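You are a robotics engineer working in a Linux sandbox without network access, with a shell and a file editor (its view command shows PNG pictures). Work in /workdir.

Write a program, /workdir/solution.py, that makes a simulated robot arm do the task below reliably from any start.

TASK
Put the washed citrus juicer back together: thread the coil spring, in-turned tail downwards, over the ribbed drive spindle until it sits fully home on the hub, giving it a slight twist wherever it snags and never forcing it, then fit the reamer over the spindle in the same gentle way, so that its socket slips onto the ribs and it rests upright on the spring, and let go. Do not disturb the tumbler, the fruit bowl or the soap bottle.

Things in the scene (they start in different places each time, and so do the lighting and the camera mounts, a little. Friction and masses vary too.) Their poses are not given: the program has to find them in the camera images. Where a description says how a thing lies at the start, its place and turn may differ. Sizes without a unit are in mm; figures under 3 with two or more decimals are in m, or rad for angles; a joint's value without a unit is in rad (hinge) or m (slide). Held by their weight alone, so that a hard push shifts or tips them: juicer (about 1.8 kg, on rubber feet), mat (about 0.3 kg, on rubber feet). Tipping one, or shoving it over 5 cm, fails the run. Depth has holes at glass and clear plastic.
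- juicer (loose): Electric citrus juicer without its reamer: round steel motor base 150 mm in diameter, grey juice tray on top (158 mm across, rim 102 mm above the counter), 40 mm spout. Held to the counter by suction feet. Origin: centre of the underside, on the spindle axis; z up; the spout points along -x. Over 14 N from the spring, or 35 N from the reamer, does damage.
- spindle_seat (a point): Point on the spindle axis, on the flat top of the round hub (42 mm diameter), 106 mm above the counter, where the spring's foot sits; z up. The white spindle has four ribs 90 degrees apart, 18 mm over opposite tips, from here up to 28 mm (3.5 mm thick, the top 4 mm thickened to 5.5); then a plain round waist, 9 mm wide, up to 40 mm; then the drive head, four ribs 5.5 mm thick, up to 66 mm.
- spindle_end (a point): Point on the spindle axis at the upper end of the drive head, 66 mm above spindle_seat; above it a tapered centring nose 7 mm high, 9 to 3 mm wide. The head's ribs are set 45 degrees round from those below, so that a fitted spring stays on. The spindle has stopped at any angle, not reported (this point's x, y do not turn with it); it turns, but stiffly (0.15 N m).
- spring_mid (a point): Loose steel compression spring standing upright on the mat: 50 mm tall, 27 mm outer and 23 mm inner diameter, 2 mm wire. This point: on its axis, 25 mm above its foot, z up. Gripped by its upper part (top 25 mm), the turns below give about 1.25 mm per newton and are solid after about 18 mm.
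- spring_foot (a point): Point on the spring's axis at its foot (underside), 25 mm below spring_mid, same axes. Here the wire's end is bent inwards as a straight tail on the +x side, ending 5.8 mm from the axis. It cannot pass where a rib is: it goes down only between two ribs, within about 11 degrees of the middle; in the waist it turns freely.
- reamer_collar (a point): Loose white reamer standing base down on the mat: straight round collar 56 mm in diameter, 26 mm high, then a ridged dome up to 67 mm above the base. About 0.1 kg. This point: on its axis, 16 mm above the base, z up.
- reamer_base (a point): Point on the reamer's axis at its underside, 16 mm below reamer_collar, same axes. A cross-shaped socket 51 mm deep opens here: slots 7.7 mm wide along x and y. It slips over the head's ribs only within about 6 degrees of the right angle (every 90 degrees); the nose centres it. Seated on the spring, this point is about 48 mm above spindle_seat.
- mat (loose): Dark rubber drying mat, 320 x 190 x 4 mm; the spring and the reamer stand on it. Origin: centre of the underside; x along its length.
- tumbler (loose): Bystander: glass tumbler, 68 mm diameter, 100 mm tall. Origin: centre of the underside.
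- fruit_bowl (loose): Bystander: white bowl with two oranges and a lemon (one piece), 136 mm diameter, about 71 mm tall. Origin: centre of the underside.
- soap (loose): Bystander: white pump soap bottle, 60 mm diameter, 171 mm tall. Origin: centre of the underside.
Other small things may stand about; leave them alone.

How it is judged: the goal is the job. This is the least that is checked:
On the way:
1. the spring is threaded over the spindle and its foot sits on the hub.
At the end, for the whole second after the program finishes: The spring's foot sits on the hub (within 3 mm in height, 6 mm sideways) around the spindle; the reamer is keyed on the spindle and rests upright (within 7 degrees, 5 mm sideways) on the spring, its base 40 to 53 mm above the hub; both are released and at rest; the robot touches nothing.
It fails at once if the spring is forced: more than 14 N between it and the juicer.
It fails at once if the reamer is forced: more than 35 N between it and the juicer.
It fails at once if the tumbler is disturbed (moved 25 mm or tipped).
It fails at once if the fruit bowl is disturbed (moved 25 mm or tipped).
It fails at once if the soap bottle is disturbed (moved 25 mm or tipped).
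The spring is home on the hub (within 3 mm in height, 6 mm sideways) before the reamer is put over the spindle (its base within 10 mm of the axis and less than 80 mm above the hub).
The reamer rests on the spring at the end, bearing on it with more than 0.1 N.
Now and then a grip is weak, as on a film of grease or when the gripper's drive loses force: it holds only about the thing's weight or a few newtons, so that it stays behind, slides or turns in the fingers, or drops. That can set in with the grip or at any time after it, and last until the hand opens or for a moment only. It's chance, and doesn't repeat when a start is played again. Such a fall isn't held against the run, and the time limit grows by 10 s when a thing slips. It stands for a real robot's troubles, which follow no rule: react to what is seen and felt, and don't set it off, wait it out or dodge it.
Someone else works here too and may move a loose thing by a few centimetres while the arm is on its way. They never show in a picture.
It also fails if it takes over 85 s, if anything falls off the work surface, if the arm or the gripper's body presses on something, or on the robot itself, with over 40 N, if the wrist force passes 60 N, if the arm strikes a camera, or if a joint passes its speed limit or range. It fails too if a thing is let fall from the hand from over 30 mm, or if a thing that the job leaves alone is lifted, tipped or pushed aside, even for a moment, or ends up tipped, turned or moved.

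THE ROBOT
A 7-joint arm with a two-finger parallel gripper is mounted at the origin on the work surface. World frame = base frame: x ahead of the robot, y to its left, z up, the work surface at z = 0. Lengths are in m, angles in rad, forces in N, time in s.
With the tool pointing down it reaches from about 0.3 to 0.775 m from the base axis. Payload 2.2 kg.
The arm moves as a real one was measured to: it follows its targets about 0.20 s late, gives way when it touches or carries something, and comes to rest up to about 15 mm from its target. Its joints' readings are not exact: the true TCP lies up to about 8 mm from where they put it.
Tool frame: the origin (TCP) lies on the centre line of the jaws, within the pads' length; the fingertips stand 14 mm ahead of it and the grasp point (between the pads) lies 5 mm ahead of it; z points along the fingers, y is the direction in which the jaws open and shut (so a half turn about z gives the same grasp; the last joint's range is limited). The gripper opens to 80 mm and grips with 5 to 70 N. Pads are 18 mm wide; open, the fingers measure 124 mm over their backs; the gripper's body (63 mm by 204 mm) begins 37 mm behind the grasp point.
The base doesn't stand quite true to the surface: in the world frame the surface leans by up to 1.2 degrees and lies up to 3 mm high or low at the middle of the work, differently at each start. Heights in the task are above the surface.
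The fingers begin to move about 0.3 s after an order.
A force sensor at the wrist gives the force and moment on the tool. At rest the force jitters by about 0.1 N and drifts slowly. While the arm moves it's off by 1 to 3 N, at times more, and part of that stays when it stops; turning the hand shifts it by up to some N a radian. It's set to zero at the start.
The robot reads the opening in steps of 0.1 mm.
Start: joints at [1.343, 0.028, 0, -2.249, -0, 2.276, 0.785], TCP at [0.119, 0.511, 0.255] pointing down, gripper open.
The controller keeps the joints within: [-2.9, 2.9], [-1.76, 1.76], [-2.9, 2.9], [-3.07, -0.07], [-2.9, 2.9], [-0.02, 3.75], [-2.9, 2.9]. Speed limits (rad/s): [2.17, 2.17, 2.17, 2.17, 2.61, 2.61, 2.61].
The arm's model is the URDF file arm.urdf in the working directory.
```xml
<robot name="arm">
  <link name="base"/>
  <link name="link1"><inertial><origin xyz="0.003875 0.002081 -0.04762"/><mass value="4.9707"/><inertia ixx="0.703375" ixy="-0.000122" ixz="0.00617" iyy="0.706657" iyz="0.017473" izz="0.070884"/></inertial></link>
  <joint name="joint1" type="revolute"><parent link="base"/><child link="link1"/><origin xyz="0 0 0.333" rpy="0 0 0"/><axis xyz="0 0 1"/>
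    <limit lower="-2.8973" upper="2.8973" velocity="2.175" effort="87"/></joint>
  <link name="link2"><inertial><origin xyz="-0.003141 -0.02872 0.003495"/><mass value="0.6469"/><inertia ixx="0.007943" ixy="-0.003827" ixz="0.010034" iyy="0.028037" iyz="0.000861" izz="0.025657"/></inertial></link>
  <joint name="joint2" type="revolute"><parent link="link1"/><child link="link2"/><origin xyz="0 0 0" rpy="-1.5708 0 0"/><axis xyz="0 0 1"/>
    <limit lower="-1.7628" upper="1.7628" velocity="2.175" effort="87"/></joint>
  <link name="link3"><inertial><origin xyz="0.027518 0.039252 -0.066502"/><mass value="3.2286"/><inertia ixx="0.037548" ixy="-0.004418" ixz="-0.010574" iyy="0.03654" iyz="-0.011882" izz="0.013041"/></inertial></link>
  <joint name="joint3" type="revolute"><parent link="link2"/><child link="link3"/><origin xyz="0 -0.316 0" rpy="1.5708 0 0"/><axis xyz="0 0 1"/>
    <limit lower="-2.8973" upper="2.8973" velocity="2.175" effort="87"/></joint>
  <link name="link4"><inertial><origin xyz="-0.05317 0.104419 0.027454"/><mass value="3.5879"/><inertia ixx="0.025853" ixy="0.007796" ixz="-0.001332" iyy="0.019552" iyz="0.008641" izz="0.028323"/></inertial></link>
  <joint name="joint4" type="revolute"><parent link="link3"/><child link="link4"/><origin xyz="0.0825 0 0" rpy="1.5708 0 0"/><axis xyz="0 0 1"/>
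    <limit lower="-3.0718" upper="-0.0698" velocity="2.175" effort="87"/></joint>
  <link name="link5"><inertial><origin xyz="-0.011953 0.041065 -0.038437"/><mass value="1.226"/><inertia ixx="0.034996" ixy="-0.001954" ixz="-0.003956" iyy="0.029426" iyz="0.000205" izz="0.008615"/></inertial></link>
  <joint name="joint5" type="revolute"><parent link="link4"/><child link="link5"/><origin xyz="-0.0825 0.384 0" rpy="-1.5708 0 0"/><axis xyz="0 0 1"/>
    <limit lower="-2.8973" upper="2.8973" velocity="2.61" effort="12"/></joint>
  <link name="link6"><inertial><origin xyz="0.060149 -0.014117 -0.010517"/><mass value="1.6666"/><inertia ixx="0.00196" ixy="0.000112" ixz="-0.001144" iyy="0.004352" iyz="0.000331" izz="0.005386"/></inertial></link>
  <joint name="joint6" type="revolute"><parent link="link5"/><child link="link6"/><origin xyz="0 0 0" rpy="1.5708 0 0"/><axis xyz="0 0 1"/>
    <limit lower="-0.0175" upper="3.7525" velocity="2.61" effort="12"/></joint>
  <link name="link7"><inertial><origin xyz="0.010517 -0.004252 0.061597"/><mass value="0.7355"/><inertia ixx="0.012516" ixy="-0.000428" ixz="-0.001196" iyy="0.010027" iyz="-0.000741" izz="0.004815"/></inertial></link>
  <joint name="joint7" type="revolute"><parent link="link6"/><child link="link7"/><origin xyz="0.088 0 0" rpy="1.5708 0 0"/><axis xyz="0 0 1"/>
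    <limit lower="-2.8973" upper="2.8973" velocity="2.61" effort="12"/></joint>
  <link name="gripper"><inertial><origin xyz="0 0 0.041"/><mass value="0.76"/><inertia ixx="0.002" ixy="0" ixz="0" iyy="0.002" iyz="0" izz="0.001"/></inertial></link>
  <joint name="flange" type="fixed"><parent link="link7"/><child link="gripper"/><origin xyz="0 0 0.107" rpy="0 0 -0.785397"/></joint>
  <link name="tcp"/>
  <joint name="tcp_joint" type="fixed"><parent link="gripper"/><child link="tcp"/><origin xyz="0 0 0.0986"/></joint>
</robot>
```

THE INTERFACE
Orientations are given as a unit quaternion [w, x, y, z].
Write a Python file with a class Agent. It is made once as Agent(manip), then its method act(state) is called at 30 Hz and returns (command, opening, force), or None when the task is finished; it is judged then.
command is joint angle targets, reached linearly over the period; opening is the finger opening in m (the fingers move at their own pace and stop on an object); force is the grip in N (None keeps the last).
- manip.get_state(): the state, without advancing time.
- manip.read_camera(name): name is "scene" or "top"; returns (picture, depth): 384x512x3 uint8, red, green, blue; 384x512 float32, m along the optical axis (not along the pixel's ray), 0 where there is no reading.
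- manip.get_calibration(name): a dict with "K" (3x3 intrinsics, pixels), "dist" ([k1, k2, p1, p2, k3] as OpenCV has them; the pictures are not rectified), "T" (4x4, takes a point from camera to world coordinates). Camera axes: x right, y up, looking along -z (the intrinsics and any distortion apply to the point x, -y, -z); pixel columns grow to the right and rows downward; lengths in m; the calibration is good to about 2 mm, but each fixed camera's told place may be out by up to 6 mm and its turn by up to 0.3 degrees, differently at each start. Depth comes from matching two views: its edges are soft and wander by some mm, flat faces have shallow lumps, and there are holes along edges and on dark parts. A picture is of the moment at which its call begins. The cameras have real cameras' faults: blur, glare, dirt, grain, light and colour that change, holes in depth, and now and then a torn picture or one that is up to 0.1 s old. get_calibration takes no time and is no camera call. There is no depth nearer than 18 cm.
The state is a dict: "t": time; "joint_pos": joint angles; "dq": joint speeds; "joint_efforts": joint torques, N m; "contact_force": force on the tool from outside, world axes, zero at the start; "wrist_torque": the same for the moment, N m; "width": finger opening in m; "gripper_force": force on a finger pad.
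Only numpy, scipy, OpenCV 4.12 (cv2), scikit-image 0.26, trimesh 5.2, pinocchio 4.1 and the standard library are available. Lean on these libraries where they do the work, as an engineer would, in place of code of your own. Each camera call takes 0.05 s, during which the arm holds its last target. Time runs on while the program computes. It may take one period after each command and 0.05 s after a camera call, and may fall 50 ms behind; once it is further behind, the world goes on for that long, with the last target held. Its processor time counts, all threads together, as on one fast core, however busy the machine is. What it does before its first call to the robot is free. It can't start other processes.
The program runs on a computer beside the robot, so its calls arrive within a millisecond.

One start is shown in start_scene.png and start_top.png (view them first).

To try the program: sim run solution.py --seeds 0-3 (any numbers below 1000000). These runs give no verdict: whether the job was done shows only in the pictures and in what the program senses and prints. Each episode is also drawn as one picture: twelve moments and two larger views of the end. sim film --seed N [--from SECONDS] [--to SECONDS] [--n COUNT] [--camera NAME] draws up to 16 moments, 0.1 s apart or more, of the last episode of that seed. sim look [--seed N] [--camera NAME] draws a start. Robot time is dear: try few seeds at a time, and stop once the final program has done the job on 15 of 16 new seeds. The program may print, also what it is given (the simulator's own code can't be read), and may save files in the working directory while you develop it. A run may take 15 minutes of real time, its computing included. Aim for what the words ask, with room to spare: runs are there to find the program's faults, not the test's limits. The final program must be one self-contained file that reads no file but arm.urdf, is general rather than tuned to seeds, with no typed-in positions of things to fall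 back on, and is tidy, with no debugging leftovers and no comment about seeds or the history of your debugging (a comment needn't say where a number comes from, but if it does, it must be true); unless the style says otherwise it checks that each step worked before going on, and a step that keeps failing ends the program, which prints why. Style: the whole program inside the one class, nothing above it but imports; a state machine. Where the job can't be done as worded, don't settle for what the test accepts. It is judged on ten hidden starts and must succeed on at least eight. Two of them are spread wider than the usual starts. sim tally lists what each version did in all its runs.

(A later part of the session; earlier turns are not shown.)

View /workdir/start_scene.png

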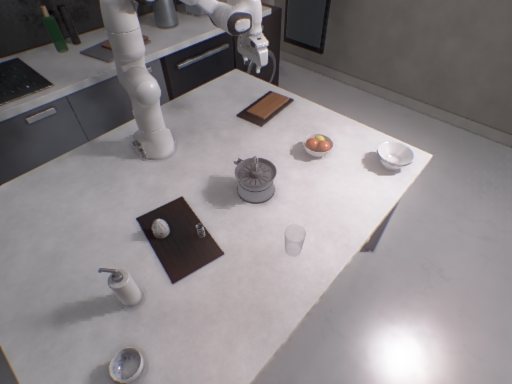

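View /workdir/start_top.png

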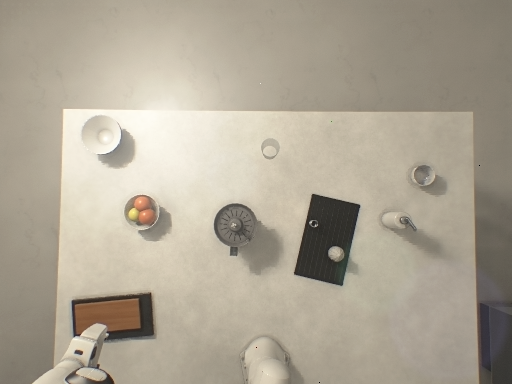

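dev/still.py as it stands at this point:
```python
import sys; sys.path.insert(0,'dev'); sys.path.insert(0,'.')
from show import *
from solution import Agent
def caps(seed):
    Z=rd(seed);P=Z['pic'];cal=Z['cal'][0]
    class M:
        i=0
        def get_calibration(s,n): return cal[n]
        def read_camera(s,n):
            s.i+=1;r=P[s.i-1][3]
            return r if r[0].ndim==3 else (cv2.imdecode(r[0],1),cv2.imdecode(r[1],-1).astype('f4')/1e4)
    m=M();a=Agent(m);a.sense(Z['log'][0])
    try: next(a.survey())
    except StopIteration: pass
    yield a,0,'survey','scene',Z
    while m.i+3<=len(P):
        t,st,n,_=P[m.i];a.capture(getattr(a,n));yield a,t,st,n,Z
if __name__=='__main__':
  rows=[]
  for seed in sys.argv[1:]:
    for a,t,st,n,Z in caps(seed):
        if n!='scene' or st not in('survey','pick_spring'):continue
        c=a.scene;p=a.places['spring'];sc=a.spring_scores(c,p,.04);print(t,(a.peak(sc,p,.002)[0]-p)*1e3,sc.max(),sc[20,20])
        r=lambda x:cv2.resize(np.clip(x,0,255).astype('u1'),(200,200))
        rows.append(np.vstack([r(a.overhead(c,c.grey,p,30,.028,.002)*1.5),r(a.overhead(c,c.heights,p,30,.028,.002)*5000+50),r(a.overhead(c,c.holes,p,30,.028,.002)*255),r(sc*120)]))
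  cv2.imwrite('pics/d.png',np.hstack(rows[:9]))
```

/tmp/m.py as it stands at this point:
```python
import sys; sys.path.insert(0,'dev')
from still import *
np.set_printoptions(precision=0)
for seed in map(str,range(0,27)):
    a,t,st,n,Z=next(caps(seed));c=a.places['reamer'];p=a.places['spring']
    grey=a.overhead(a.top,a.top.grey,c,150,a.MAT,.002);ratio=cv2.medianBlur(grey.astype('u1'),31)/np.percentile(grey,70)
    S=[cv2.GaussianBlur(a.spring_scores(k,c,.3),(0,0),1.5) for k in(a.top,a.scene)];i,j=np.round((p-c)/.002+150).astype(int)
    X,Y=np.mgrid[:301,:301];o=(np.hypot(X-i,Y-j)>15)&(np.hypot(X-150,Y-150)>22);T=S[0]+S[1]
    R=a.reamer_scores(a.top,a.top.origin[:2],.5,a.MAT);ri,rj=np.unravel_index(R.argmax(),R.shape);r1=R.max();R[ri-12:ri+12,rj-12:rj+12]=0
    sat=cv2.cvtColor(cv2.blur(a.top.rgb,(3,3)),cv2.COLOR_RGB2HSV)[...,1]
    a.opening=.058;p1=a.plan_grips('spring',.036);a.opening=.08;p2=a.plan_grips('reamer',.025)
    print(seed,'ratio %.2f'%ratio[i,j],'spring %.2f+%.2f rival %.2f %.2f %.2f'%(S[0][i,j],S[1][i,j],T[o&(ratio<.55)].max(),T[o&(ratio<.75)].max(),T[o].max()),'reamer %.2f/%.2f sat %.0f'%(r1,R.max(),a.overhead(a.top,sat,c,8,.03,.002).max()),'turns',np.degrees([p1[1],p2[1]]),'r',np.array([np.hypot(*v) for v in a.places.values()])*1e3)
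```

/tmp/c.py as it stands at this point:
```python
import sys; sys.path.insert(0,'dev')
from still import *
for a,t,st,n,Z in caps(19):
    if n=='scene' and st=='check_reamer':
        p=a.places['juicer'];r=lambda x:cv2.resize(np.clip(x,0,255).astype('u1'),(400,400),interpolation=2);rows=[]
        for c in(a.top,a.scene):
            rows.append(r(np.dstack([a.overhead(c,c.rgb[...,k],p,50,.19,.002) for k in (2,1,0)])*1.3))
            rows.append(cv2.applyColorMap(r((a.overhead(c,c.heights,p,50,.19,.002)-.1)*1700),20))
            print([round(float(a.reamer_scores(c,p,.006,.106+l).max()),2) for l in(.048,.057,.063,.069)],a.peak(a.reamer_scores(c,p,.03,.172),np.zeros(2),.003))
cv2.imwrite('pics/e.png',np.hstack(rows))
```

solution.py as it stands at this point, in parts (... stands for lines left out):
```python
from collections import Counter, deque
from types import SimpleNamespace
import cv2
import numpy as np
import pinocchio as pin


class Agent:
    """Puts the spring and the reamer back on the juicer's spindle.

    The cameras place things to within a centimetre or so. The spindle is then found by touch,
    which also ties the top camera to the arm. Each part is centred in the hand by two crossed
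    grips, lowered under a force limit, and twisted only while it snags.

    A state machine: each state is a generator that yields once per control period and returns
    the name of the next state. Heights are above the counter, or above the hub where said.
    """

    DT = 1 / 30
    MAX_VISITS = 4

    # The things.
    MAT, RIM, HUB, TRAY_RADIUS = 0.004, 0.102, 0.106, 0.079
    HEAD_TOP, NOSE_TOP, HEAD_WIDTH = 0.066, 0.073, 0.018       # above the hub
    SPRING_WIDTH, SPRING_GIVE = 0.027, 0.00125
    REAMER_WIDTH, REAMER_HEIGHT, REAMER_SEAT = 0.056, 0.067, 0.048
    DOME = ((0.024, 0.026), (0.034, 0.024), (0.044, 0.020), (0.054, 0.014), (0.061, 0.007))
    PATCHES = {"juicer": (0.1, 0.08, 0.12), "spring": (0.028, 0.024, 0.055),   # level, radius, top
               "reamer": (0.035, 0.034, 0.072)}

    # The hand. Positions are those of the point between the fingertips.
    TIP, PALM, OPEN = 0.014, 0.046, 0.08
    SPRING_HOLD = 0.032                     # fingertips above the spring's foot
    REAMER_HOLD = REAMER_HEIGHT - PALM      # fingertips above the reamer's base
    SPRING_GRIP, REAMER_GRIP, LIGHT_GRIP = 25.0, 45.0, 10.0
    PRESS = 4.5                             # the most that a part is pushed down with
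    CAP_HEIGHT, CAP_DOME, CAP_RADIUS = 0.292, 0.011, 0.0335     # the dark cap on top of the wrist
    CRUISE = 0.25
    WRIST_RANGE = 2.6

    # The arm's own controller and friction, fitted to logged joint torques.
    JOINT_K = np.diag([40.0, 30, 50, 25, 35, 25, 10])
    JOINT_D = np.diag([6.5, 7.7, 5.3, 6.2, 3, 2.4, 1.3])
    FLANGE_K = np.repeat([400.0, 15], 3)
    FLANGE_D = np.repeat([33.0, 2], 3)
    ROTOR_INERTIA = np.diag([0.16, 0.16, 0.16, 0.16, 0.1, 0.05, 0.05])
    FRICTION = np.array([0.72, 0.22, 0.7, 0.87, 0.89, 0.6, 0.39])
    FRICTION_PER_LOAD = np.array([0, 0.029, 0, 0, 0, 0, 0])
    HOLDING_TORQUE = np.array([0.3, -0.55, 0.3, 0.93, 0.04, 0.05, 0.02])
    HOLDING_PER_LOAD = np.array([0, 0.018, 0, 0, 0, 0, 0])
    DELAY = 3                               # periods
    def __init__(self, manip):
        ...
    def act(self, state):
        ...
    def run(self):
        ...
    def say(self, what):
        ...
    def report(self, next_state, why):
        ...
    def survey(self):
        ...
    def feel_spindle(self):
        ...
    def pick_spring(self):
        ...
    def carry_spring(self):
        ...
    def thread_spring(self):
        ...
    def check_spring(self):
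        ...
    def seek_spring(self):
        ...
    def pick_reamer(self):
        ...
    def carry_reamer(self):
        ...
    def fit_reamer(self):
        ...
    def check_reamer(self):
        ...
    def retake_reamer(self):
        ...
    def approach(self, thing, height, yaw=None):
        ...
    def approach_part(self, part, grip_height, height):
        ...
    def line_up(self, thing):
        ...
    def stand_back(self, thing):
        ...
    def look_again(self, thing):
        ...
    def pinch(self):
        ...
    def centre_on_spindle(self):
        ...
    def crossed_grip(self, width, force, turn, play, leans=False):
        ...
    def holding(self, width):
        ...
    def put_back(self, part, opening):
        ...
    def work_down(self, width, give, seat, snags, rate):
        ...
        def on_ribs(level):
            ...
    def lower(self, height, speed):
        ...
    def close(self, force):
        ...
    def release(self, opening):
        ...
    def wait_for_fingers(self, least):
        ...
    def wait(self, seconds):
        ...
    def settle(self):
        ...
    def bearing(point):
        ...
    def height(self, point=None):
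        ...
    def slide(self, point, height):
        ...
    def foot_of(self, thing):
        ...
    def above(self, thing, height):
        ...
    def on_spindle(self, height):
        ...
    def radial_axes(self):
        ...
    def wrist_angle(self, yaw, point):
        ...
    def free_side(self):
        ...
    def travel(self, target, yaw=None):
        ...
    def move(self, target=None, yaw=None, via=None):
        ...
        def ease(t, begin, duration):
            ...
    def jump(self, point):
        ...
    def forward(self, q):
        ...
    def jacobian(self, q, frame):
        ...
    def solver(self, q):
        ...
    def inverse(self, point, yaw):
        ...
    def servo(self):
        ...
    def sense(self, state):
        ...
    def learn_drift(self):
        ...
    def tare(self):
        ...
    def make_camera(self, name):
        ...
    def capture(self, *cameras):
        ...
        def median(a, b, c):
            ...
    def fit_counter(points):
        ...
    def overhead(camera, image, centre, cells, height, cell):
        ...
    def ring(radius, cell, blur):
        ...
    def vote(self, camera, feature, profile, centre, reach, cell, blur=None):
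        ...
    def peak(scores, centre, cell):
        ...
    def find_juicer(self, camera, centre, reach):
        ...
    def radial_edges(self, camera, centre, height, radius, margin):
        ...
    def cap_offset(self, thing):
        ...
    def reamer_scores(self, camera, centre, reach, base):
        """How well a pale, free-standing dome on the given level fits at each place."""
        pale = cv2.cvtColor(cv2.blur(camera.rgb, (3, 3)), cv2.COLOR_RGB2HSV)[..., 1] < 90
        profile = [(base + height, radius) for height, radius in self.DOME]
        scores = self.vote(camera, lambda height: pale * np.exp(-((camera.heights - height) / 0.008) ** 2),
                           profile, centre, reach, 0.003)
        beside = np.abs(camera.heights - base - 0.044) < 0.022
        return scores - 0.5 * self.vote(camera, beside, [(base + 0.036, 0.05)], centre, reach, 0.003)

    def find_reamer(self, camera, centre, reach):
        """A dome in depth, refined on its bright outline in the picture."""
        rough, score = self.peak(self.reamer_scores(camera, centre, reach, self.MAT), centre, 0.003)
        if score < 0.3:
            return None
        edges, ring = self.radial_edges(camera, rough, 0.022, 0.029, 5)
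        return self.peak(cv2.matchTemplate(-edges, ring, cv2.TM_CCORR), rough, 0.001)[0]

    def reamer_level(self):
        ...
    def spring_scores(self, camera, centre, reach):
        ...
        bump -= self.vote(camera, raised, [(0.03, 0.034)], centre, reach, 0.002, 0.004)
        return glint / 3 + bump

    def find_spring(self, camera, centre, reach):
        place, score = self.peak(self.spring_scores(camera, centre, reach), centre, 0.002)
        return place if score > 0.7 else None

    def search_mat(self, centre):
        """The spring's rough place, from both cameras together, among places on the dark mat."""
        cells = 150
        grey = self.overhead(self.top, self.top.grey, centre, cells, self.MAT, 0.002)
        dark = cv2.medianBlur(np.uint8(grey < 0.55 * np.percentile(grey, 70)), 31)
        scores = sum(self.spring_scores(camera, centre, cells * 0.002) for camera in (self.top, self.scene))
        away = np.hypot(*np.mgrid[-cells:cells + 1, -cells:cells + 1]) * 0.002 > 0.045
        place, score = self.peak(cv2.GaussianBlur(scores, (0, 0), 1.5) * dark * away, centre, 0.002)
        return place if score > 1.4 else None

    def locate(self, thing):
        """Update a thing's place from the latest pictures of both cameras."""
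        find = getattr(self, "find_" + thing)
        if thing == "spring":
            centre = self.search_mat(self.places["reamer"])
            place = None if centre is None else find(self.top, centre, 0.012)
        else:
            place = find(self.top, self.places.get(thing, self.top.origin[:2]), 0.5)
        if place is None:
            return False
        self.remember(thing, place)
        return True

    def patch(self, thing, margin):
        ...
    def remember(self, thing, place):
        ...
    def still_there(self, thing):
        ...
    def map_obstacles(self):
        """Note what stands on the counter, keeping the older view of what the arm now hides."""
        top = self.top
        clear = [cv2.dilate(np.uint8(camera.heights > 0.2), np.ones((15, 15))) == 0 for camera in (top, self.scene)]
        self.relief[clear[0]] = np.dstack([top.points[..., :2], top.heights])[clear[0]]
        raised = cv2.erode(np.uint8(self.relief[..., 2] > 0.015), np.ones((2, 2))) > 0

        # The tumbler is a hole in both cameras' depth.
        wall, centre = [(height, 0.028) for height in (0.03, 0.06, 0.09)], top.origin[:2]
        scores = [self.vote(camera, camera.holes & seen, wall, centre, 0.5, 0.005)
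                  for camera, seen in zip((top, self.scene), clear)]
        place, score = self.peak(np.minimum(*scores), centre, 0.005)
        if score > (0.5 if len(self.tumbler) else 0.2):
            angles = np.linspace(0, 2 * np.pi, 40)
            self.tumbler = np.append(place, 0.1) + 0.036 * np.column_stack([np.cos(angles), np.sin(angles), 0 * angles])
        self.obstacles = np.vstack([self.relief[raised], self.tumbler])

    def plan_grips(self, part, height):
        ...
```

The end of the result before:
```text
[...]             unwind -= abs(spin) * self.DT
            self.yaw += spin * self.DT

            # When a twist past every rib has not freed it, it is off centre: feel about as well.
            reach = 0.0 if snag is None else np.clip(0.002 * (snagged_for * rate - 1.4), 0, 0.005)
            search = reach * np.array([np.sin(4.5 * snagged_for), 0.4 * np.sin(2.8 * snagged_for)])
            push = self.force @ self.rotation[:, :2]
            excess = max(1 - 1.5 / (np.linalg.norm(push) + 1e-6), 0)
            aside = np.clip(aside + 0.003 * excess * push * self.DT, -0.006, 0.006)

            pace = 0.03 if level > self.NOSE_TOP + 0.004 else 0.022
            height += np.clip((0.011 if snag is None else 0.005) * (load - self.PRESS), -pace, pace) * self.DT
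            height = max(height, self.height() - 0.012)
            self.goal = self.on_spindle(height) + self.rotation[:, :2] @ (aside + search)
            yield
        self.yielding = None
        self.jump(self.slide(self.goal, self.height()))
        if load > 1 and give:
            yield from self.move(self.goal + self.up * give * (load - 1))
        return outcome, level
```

```bash
cd /workdir; python3 - <<'E'
s=open('solution.py').read()
def rep(a,b):
    global s
    assert s.count(a)==1,(s.count(a),a)
    s=s.replace(a,b)
def between(a,b,new):
    global s
    i=s.index(a);j=s.index(b,i);s=s[:i]+new+s[j:]
between("    def search_mat(","    def locate(",'''    def search_mat(self, reamer):
        """The spring's rough place from both cameras, favouring the dark mat around the reamer."""
        cells = 150
        away = np.hypot(*np.mgrid[-cells:cells + 1, -cells:cells + 1]) * 0.002 > 0.045
        grey = self.overhead(self.top, self.top.grey, reamer, cells, self.MAT, 0.002)
        dark = cv2.medianBlur(np.uint8(grey < 0.66 * np.percentile(grey, 70)), 31)
        regions = cv2.connectedComponents(dark | np.uint8(~away))[1]
        weight = np.where(regions == regions[cells, cells], 1.0, 0.55) * away
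        scores = sum(self.spring_scores(camera, reamer, cells * 0.002) for camera in (self.top, self.scene))
        place, score = self.peak(cv2.GaussianBlur(scores, (0, 0), 1.5) * weight, reamer, 0.002)
        return place if score > 1.4 else None

''')
rep("if score < 0.3:","if score < 0.34:")
rep("[..., 1] < 90","[..., 1] < 100")
rep("# The arm's own controller and friction, fitted to logged joint torques.","# A model of the arm's own controller and of its friction.")
rep("# the most that a part is pushed down with","# the push on a snagged part")
rep("""    The cameras place things to within a centimetre or so. The spindle is then found by touch,
    which also ties the top camera to the arm. Each part is centred in the hand by two crossed
    grips, lowered under a force limit, and twisted only while it snags.
""","""    The top camera places the things, and the wrist above them; the scene camera tells whether
    they have been moved since. The spindle's exact place is found by touch. Each part is centred
    in the hand by crossed grips, lowered under a force limit, and twisted only while it snags.
""")
rep("""    DOME = ((0.024, 0.026), (0.034, 0.024), (0.044, 0.020), (0.054, 0.014), (0.061, 0.007))
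""","""    DOME = ((0.024, 0.026), (0.034, 0.024), (0.044, 0.020),     # the reamer in depth: height, radius
            (0.054, 0.014), (0.061, 0.007))
""")
rep("""            self.tumbler = np.append(place, 0.1) + 0.036 * np.column_stack([np.cos(angles), np.sin(angles), 0 * angles])
""","""            rim = place + 0.036 * np.column_stack([np.cos(angles), np.sin(angles)])
            self.tumbler = np.column_stack([rim, np.full(len(rim), 0.1)])
""")
rep("""        clear = [cv2.dilate(np.uint8(camera.heights > 0.2), np.ones((15, 15))) == 0 for camera in (top, self.scene)]
""","""        clear = [cv2.dilate(np.uint8(camera.heights > 0.2), np.ones((15, 15))) == 0
                 for camera in (top, self.scene)]
""")
open('solution.py','w').write(s)
E
cat > /tmp/m.py <<'E'
import sys; sys.path.insert(0,'dev')
from still import *
o=[]
for seed in map(str,range(0,27)):
    a,t,st,n,Z=next(caps(seed));o.append(round(np.linalg.norm(a.places['spring']-Z['log'][0]['places']['spring'])*1e3,1))
print(*o)
E
python3 /tmp/m.py; awk 'length>112' solution.py; sim run solution.py --seeds 100-107 | grep -v -e printed -e 'is found' -e 'is home'
```

```text
0.0 0.0 0.1 0.0 0.2 0.0 0.0 0.0 0.0 0.1 0.0 0.4 0.0 0.0 0.0 0.0 0.0 0.0 0.1 0.0 0.0 0.0 0.0 0.0 0.0 0.1 0.0
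        rise_time, fall_time = (max(2.3 * np.sqrt(abs(d)), 0.35 if abs(d) > 0.001 else self.DT) for d in (rise, fall))
        for t in np.arange(0, max(rise_time, cross_start + cross_time, fall_start + fall_time), self.DT) + self.DT:
seed 100: ran (52.98 s, 0.12 s of it while the program computed)
  peaks (forces smoothed over 0.04 s; joint_speed as a share of its limit): {'wrist_N': 6.12, 'joint_speed': 0.75}
    31.2 s, thread_spring: seated with the foot 2 mm above the hub -> check_spring
    48.7 s, fit_reamer: seated with the base 47 mm above the hub -> check_reamer
    51.2 s, check_reamer: the reamer is seen about 48 mm above the hub -> done
seed 101: ran (51.91 s, 0.12 s of it while the program computed)
  peaks (forces smoothed over 0.04 s; joint_speed as a share of its limit): {'wrist_N': 5.94, 'joint_speed': 0.77}
    29.8 s, thread_spring: seated with the foot -0 mm above the hub -> check_spring
    47.5 s, fit_reamer: seated with the base 47 mm above the hub -> check_reamer
    50.1 s, check_reamer: the reamer is seen about 48 mm above the hub -> done
seed 102: ran (61.6 s, 0.13 s of it while the program computed)
  peaks (forces smoothed over 0.04 s; joint_speed as a share of its limit): {'wrist_N': 4.43, 'joint_speed': 0.76}; upsets: ['juicer was moved 26 mm at 2.2 s']
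    3.0 s, feel_spindle: the juicer is not where it was
    38.7 s, thread_spring: seated with the foot -1 mm above the hub -> check_spring
    57.7 s, fit_reamer: seated with the base 50 mm above the hub -> check_reamer
    59.8 s, check_reamer: the reamer is seen about 48 mm above the hub -> done
seed 103: ran (60.06 s, 0.12 s of it while the program computed)
  peaks (forces smoothed over 0.04 s; joint_speed as a share of its limit): {'wrist_N': 5.71, 'joint_speed': 0.76}; upsets: ['juicer was moved 18 mm at 2.6 s']
    3.5 s, feel_spindle: the juicer is not where it was
    39.2 s, thread_spring: seated with the foot 3 mm above the hub -> check_spring
    55.5 s, fit_reamer: seated with the base 47 mm above the hub -> check_reamer
    58.3 s, check_reamer: the reamer is seen about 48 mm above the hub -> done
seed 104: ran (58.42 s, 0.13 s of it while the program computed)
  peaks (forces smoothed over 0.04 s; joint_speed as a share of its limit): {'wrist_N': 5.32, 'joint_speed': 0.76}
    35.7 s, thread_spring: seated with the foot 1 mm above the hub -> check_spring
    53.9 s, fit_reamer: seated with the base 47 mm above the hub -> check_reamer
    56.6 s, check_reamer: the reamer is seen about 48 mm above the hub -> done
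seed 105: ran (63.58 s, 0.12 s of it while the program computed)
  peaks (forces smoothed over 0.04 s; joint_speed as a share of its limit): {'wrist_N': 5.95, 'joint_speed': 0.77}; upsets: ['juicer was moved 29 mm at 2.5 s']
    2.8 s, feel_spindle: the juicer is not where it was
    39.7 s, thread_spring: seated with the foot 1 mm above the hub -> check_spring
    59.5 s, fit_reamer: stuck with the base 59 mm above the hub -> check_reamer
    61.8 s, check_reamer: the reamer is seen about 48 mm above the hub -> done
seed 106: ran (57.52 s, 0.17 s of it while the program computed)
  peaks (forces smoothed over 0.04 s; joint_speed as a share of its limit): {'wrist_N': 6.85, 'joint_speed': 0.76}
    35.5 s, thread_spring: seated with the foot 1 mm above the hub -> check_spring
    52.6 s, fit_reamer: seated with the base 47 mm above the hub -> check_reamer
    55.7 s, check_reamer: the reamer is seen about 48 mm above the hub -> done
seed 107: ran (52.18 s, 0.12 s of it while the program computed)
  peaks (forces smoothed over 0.04 s; joint_speed as a share of its limit): {'wrist_N': 6.51, 'joint_speed': 0.77}
    32.4 s, thread_spring: seated with the foot 1 mm above the hub -> check_spring
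    48.4 s, fit_reamer: seated with the base 47 mm above the hub -> check_reamer
    50.4 s, check_reamer: the reamer is seen about 48 mm above the hub -> done
seed 100 drawn, picture: /workdir/pics/film_56_100.png
seed 101 drawn, picture: /workdir/pics/film_56_101.png
seed 102 drawn, picture: /workdir/pics/film_56_102.png
seed 103 drawn, picture: /workdir/pics/film_56_103.png
seed 104 drawn, picture: /workdir/pics/film_56_104.png
seed 105 drawn, picture: /workdir/pics/film_56_105.png
seed 106 drawn, picture: /workdir/pics/film_56_106.png
seed 107 drawn, picture: /workdir/pics/film_56_107.png
8 run
```

```bash
cd /workdir; sim run solution.py --seeds 108-115 | grep -v -e printed -e 'is found' -e 'is home'; sim tally | tail -5; awk 'length>120' solution.py; grep -n -i -e seed -e debug -e likeness solution.py
```

View /workdir/pics/film_56_105.png

```text
seed 108: ran (62.11 s, 0.11 s of it while the program computed)
  peaks (forces smoothed over 0.04 s; joint_speed as a share of its limit): {'wrist_N': 5.74, 'joint_speed': 0.76}; upsets: ['juicer was moved 27 mm at 1.9 s']
    2.8 s, feel_spindle: the juicer is not where it was
    38.1 s, thread_spring: seated with the foot 1 mm above the hub -> check_spring
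    58.5 s, fit_reamer: seated with the base 47 mm above the hub -> check_reamer
    60.3 s, check_reamer: the reamer is seen about 48 mm above the hub -> done
seed 109: ran (50.18 s, 0.06 s of it while the program computed)
  peaks (forces smoothed over 0.04 s; joint_speed as a share of its limit): {'wrist_N': 6.81, 'joint_speed': 0.76}
    30.2 s, thread_spring: seated with the foot -1 mm above the hub -> check_spring
    46.6 s, fit_reamer: seated with the base 47 mm above the hub -> check_reamer
    48.4 s, check_reamer: the reamer is seen about 48 mm above the hub -> done
seed 110: ran (53.18 s, 0.13 s of it while the program computed)
  peaks (forces smoothed over 0.04 s; joint_speed as a share of its limit): {'wrist_N': 5.78, 'joint_speed': 0.77}
    30.1 s, thread_spring: seated with the foot 1 mm above the hub -> check_spring
    49.5 s, fit_reamer: seated with the base 47 mm above the hub -> check_reamer
    51.4 s, check_reamer: the reamer is seen about 48 mm above the hub -> done
seed 111: ran (64.15 s, 0.13 s of it while the program computed)
  peaks (forces smoothed over 0.04 s; joint_speed as a share of its limit): {'wrist_N': 7.78, 'joint_speed': 0.76}
    41.0 s, thread_spring: seated with the foot 1 mm above the hub -> check_spring
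    60.6 s, fit_reamer: seated with the base 47 mm above the hub -> check_reamer
    62.4 s, check_reamer: the reamer is seen about 48 mm above the hub -> done
seed 112: ran (49.13 s, 0.11 s of it while the program computed)
  peaks (forces smoothed over 0.04 s; joint_speed as a share of its limit): {'wrist_N': 5.72, 'joint_speed': 0.77}
    29.2 s, thread_spring: seated with the foot 1 mm above the hub -> check_spring
    45.2 s, fit_reamer: seated with the base 48 mm above the hub -> check_reamer
    47.3 s, check_reamer: the reamer is seen about 48 mm above the hub -> done
seed 113: ran (59.28 s, 0.17 s of it while the program computed)
  peaks (forces smoothed over 0.04 s; joint_speed as a share of its limit): {'wrist_N': 8.1, 'joint_speed': 0.77}
    35.4 s, thread_spring: seated with the foot 1 mm above the hub -> check_spring
    55.0 s, fit_reamer: seated with the base 47 mm above the hub -> check_reamer
    57.5 s, check_reamer: the reamer is seen about 48 mm above the hub -> done
seed 114: ran (52.53 s, 0.11 s of it while the program computed)
  peaks (forces smoothed over 0.04 s; joint_speed as a share of its limit): {'wrist_N': 6.65, 'joint_speed': 0.75}
    32.3 s, thread_spring: seated with the foot 1 mm above the hub -> check_spring
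    48.9 s, fit_reamer: seated with the base 47 mm above the hub -> check_reamer
    50.7 s, check_reamer: the reamer is seen about 48 mm above the hub -> done
seed 115: ran (65.88 s, 0.09 s of it while the program computed)
  peaks (forces smoothed over 0.04 s; joint_speed as a share of its limit): {'wrist_N': 5.86, 'joint_speed': 0.77}
    32.4 s, thread_spring: seated with the foot -1 mm above the hub -> check_spring
    46.2 s, pick_reamer: the reamer does not come up with the fingers -> pick_reamer
    61.7 s, fit_reamer: seated with the base 47 mm above the hub -> check_reamer
    64.1 s, check_reamer: the reamer is seen about 48 mm above the hub -> done
seed 108 drawn, picture: /workdir/pics/film_64_108.png
seed 109 drawn, picture: /workdir/pics/film_64_109.png
seed 110 drawn, picture: /workdir/pics/film_64_110.png
seed 111 drawn, picture: /workdir/pics/film_64_111.png
seed 112 drawn, picture: /workdir/pics/film_64_112.png
seed 113 drawn, picture: /workdir/pics/film_64_113.png
seed 114 drawn, picture: /workdir/pics/film_64_114.png
seed 115 drawn, picture: /workdir/pics/film_64_115.png
8 run
version 8, dev/logged.py: 4 runs, on seeds 11-12,17-18; peak wrist force 6 N, highest fall 0 mm, largest shift of a thing to be left alone 0 mm
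version 9, dev/logged.py: 8 runs, on seeds 19-26; peak wrist force 8 N, highest fall 0 mm, largest shift of a thing to be left alone 0 mm
version 10, dev/faulty.py: 1 runs, on seeds 19; peak wrist force 4 N, highest fall 59 mm, largest shift of a thing to be left alone 0 mm
version 11, dev/faulty.py: 1 runs, on seeds 22; peak wrist force 6 N, highest fall 12 mm, largest shift of a thing to be left alone 0 mm
version 12, solution.py as it stands: 16 runs, on seeds 100-115; peak wrist force 8 N, highest fall 3 mm, largest shift of a thing to be left alone 1 mm
900:        likeness = cv2.matchTemplate(now, before, cv2.TM_CCORR_NORMED, mask=np.float32(mask))
901:        shift, score = self.peak(np.nan_to_num(likeness), np.zeros(2), 0.002)
```

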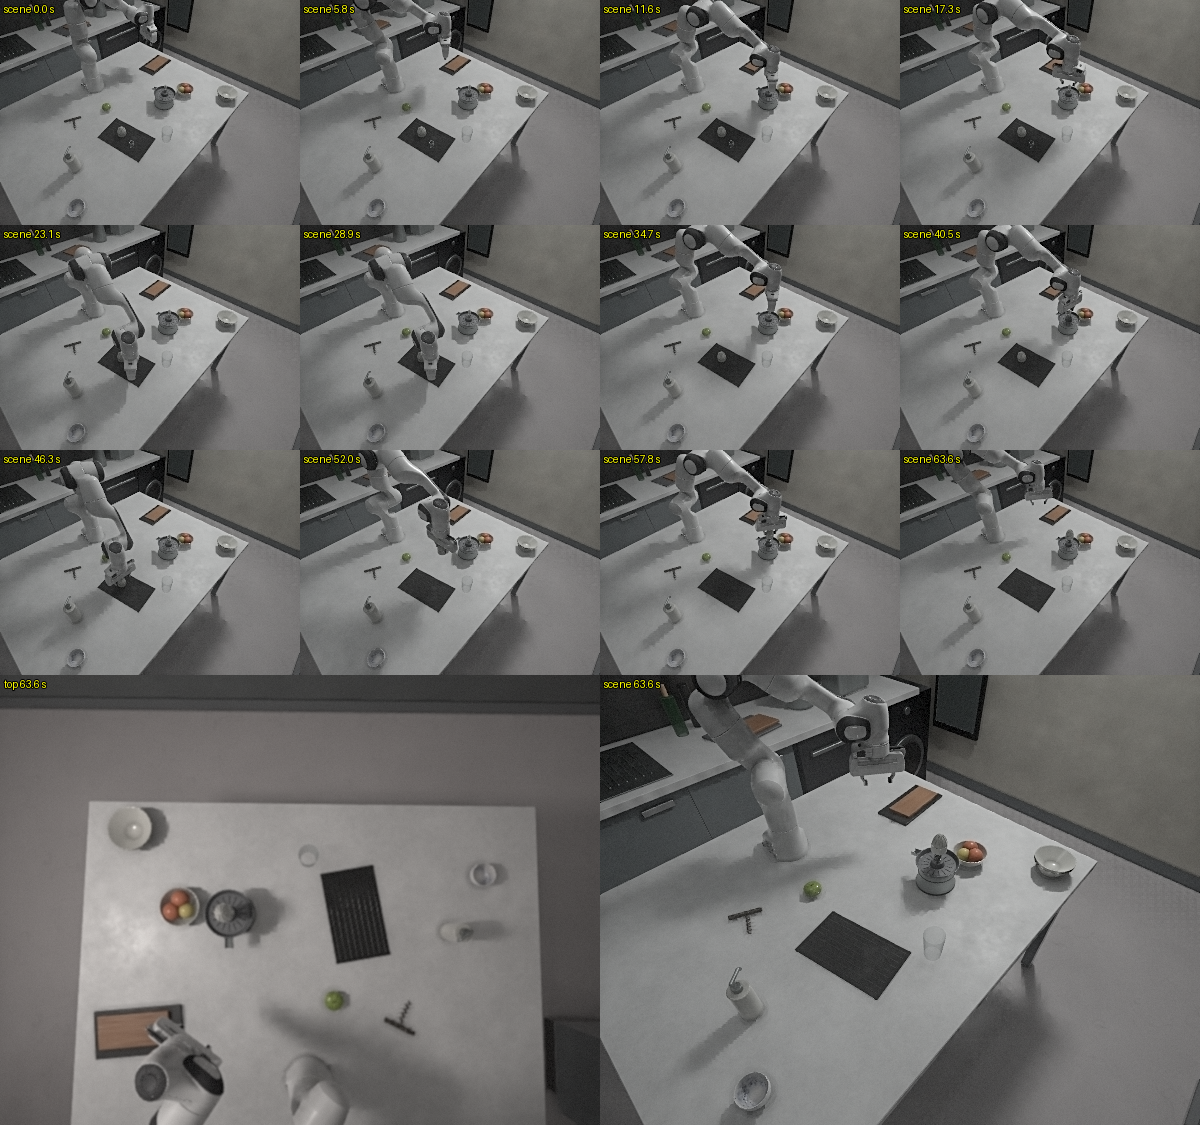

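View /workdir/pics/film_64_111.png

View /workdir/pics/film_64_113.png

```bash
cd /workdir; python3 - <<'E'
import cv2,glob,numpy as np
fs=sorted(glob.glob('pics/film_56_*')+glob.glob('pics/film_64_*'),key=lambda f:f[-7:])
ims=[]
for f in fs:
    im=cv2.imread(f)[675:,:600][130:330,120:520].copy();cv2.putText(im,f[-7:-4],(5,190),0,.6,(0,0,255),2);ims.append(im)
cv2.imwrite('pics/e.png',np.vstack([np.hstack(ims[i:i+4]) for i in range(0,16,4)]))
E
```

View /workdir/pics/e.png

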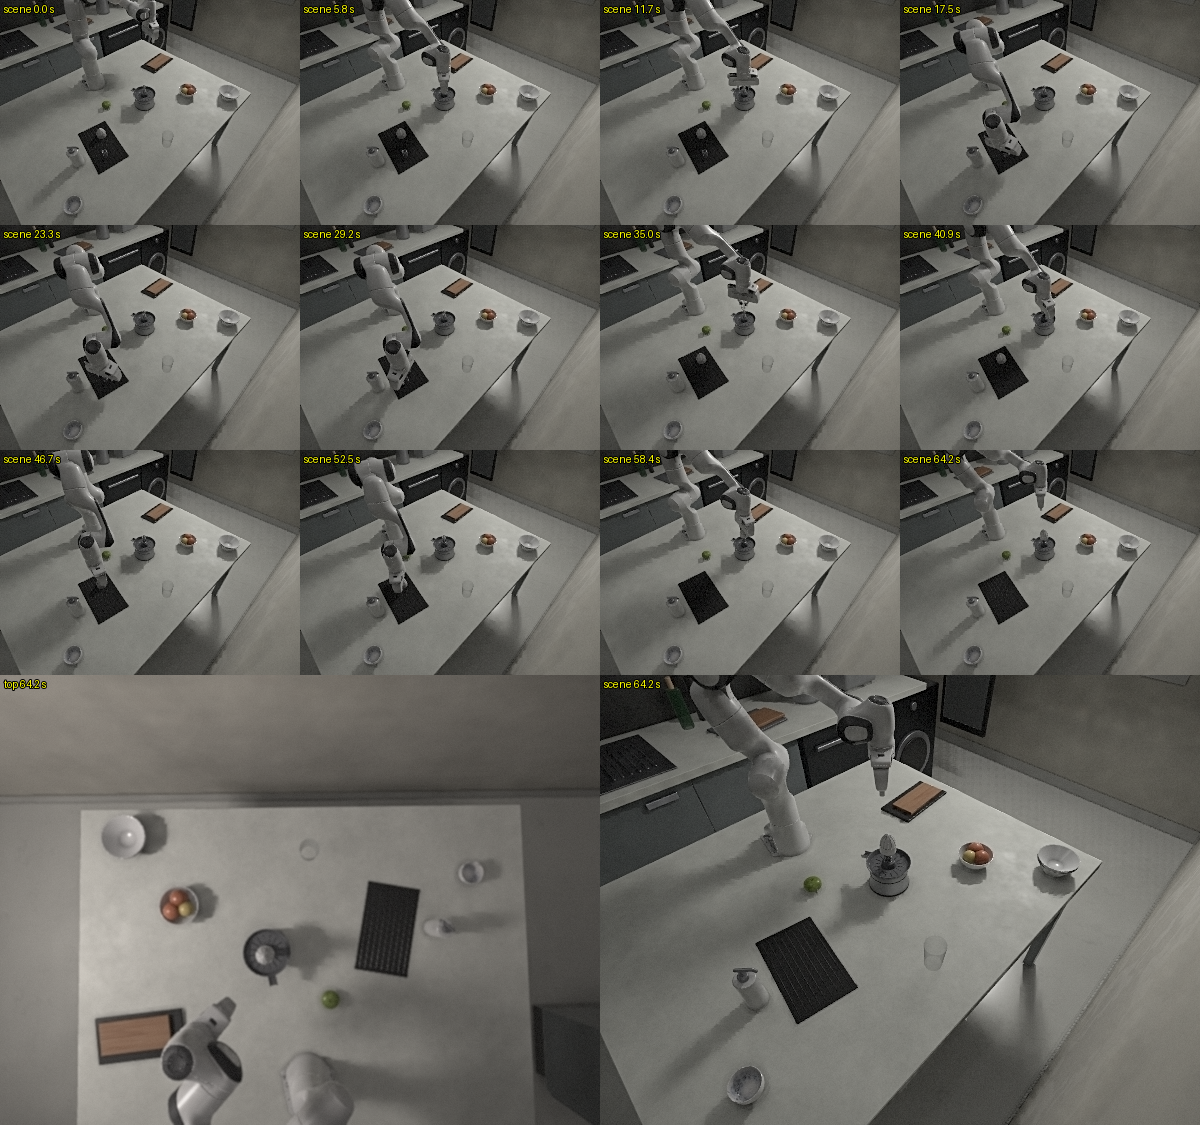

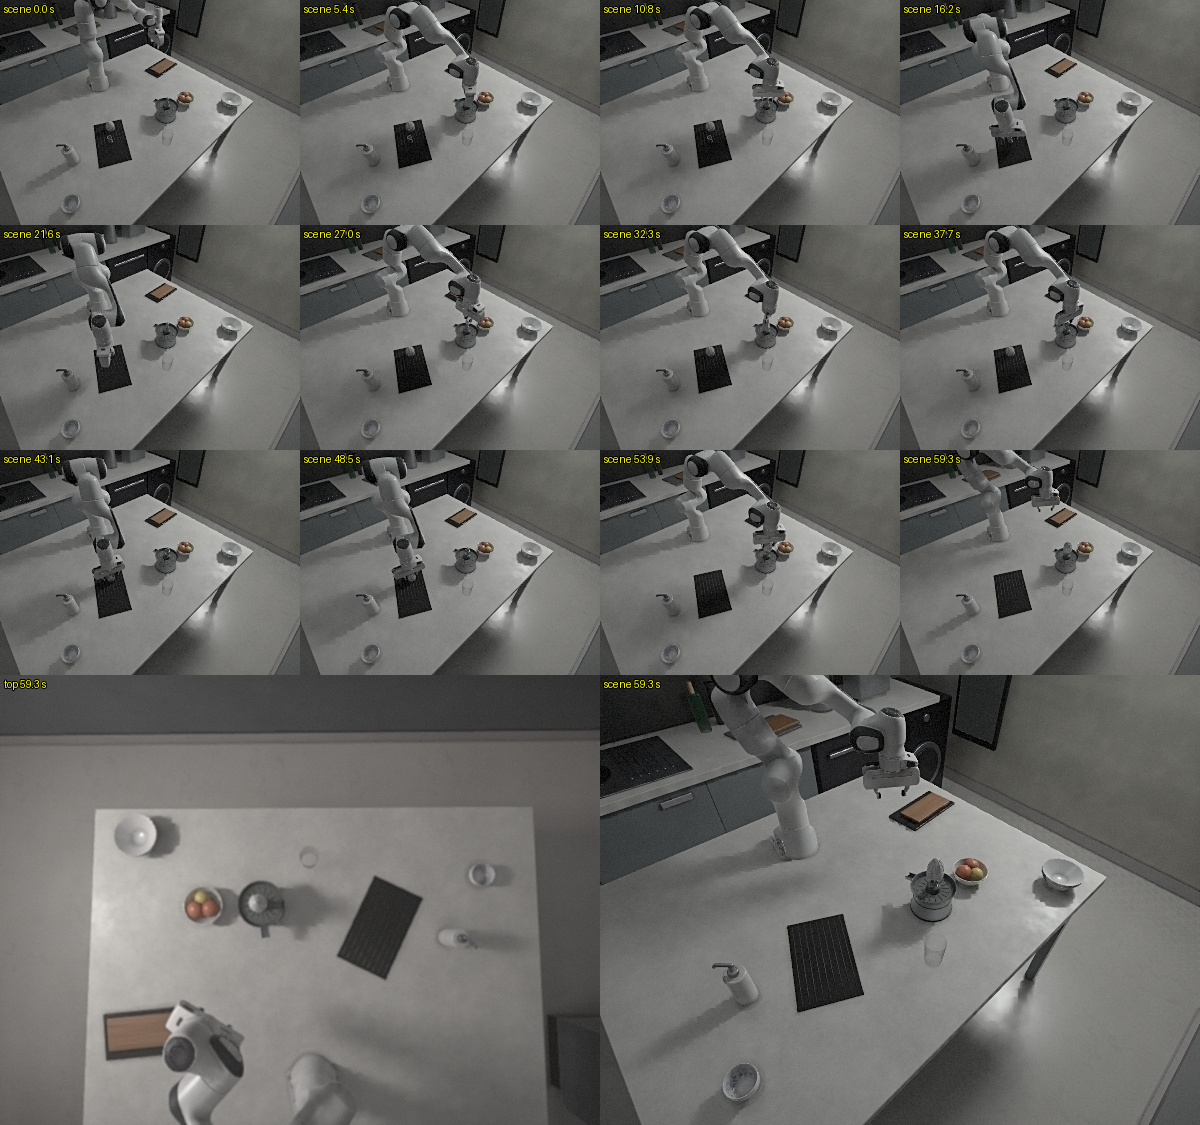

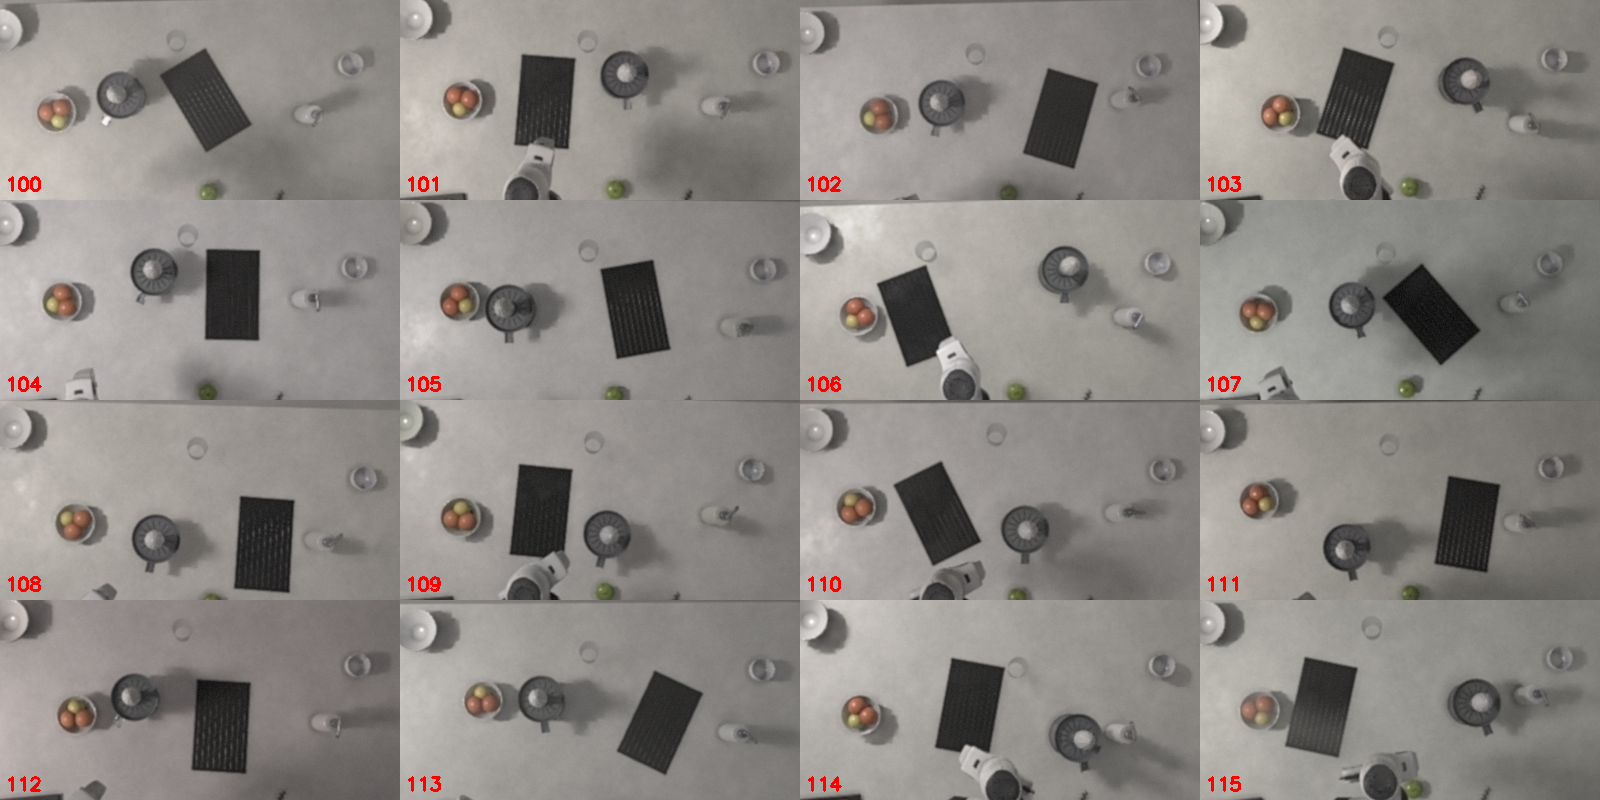

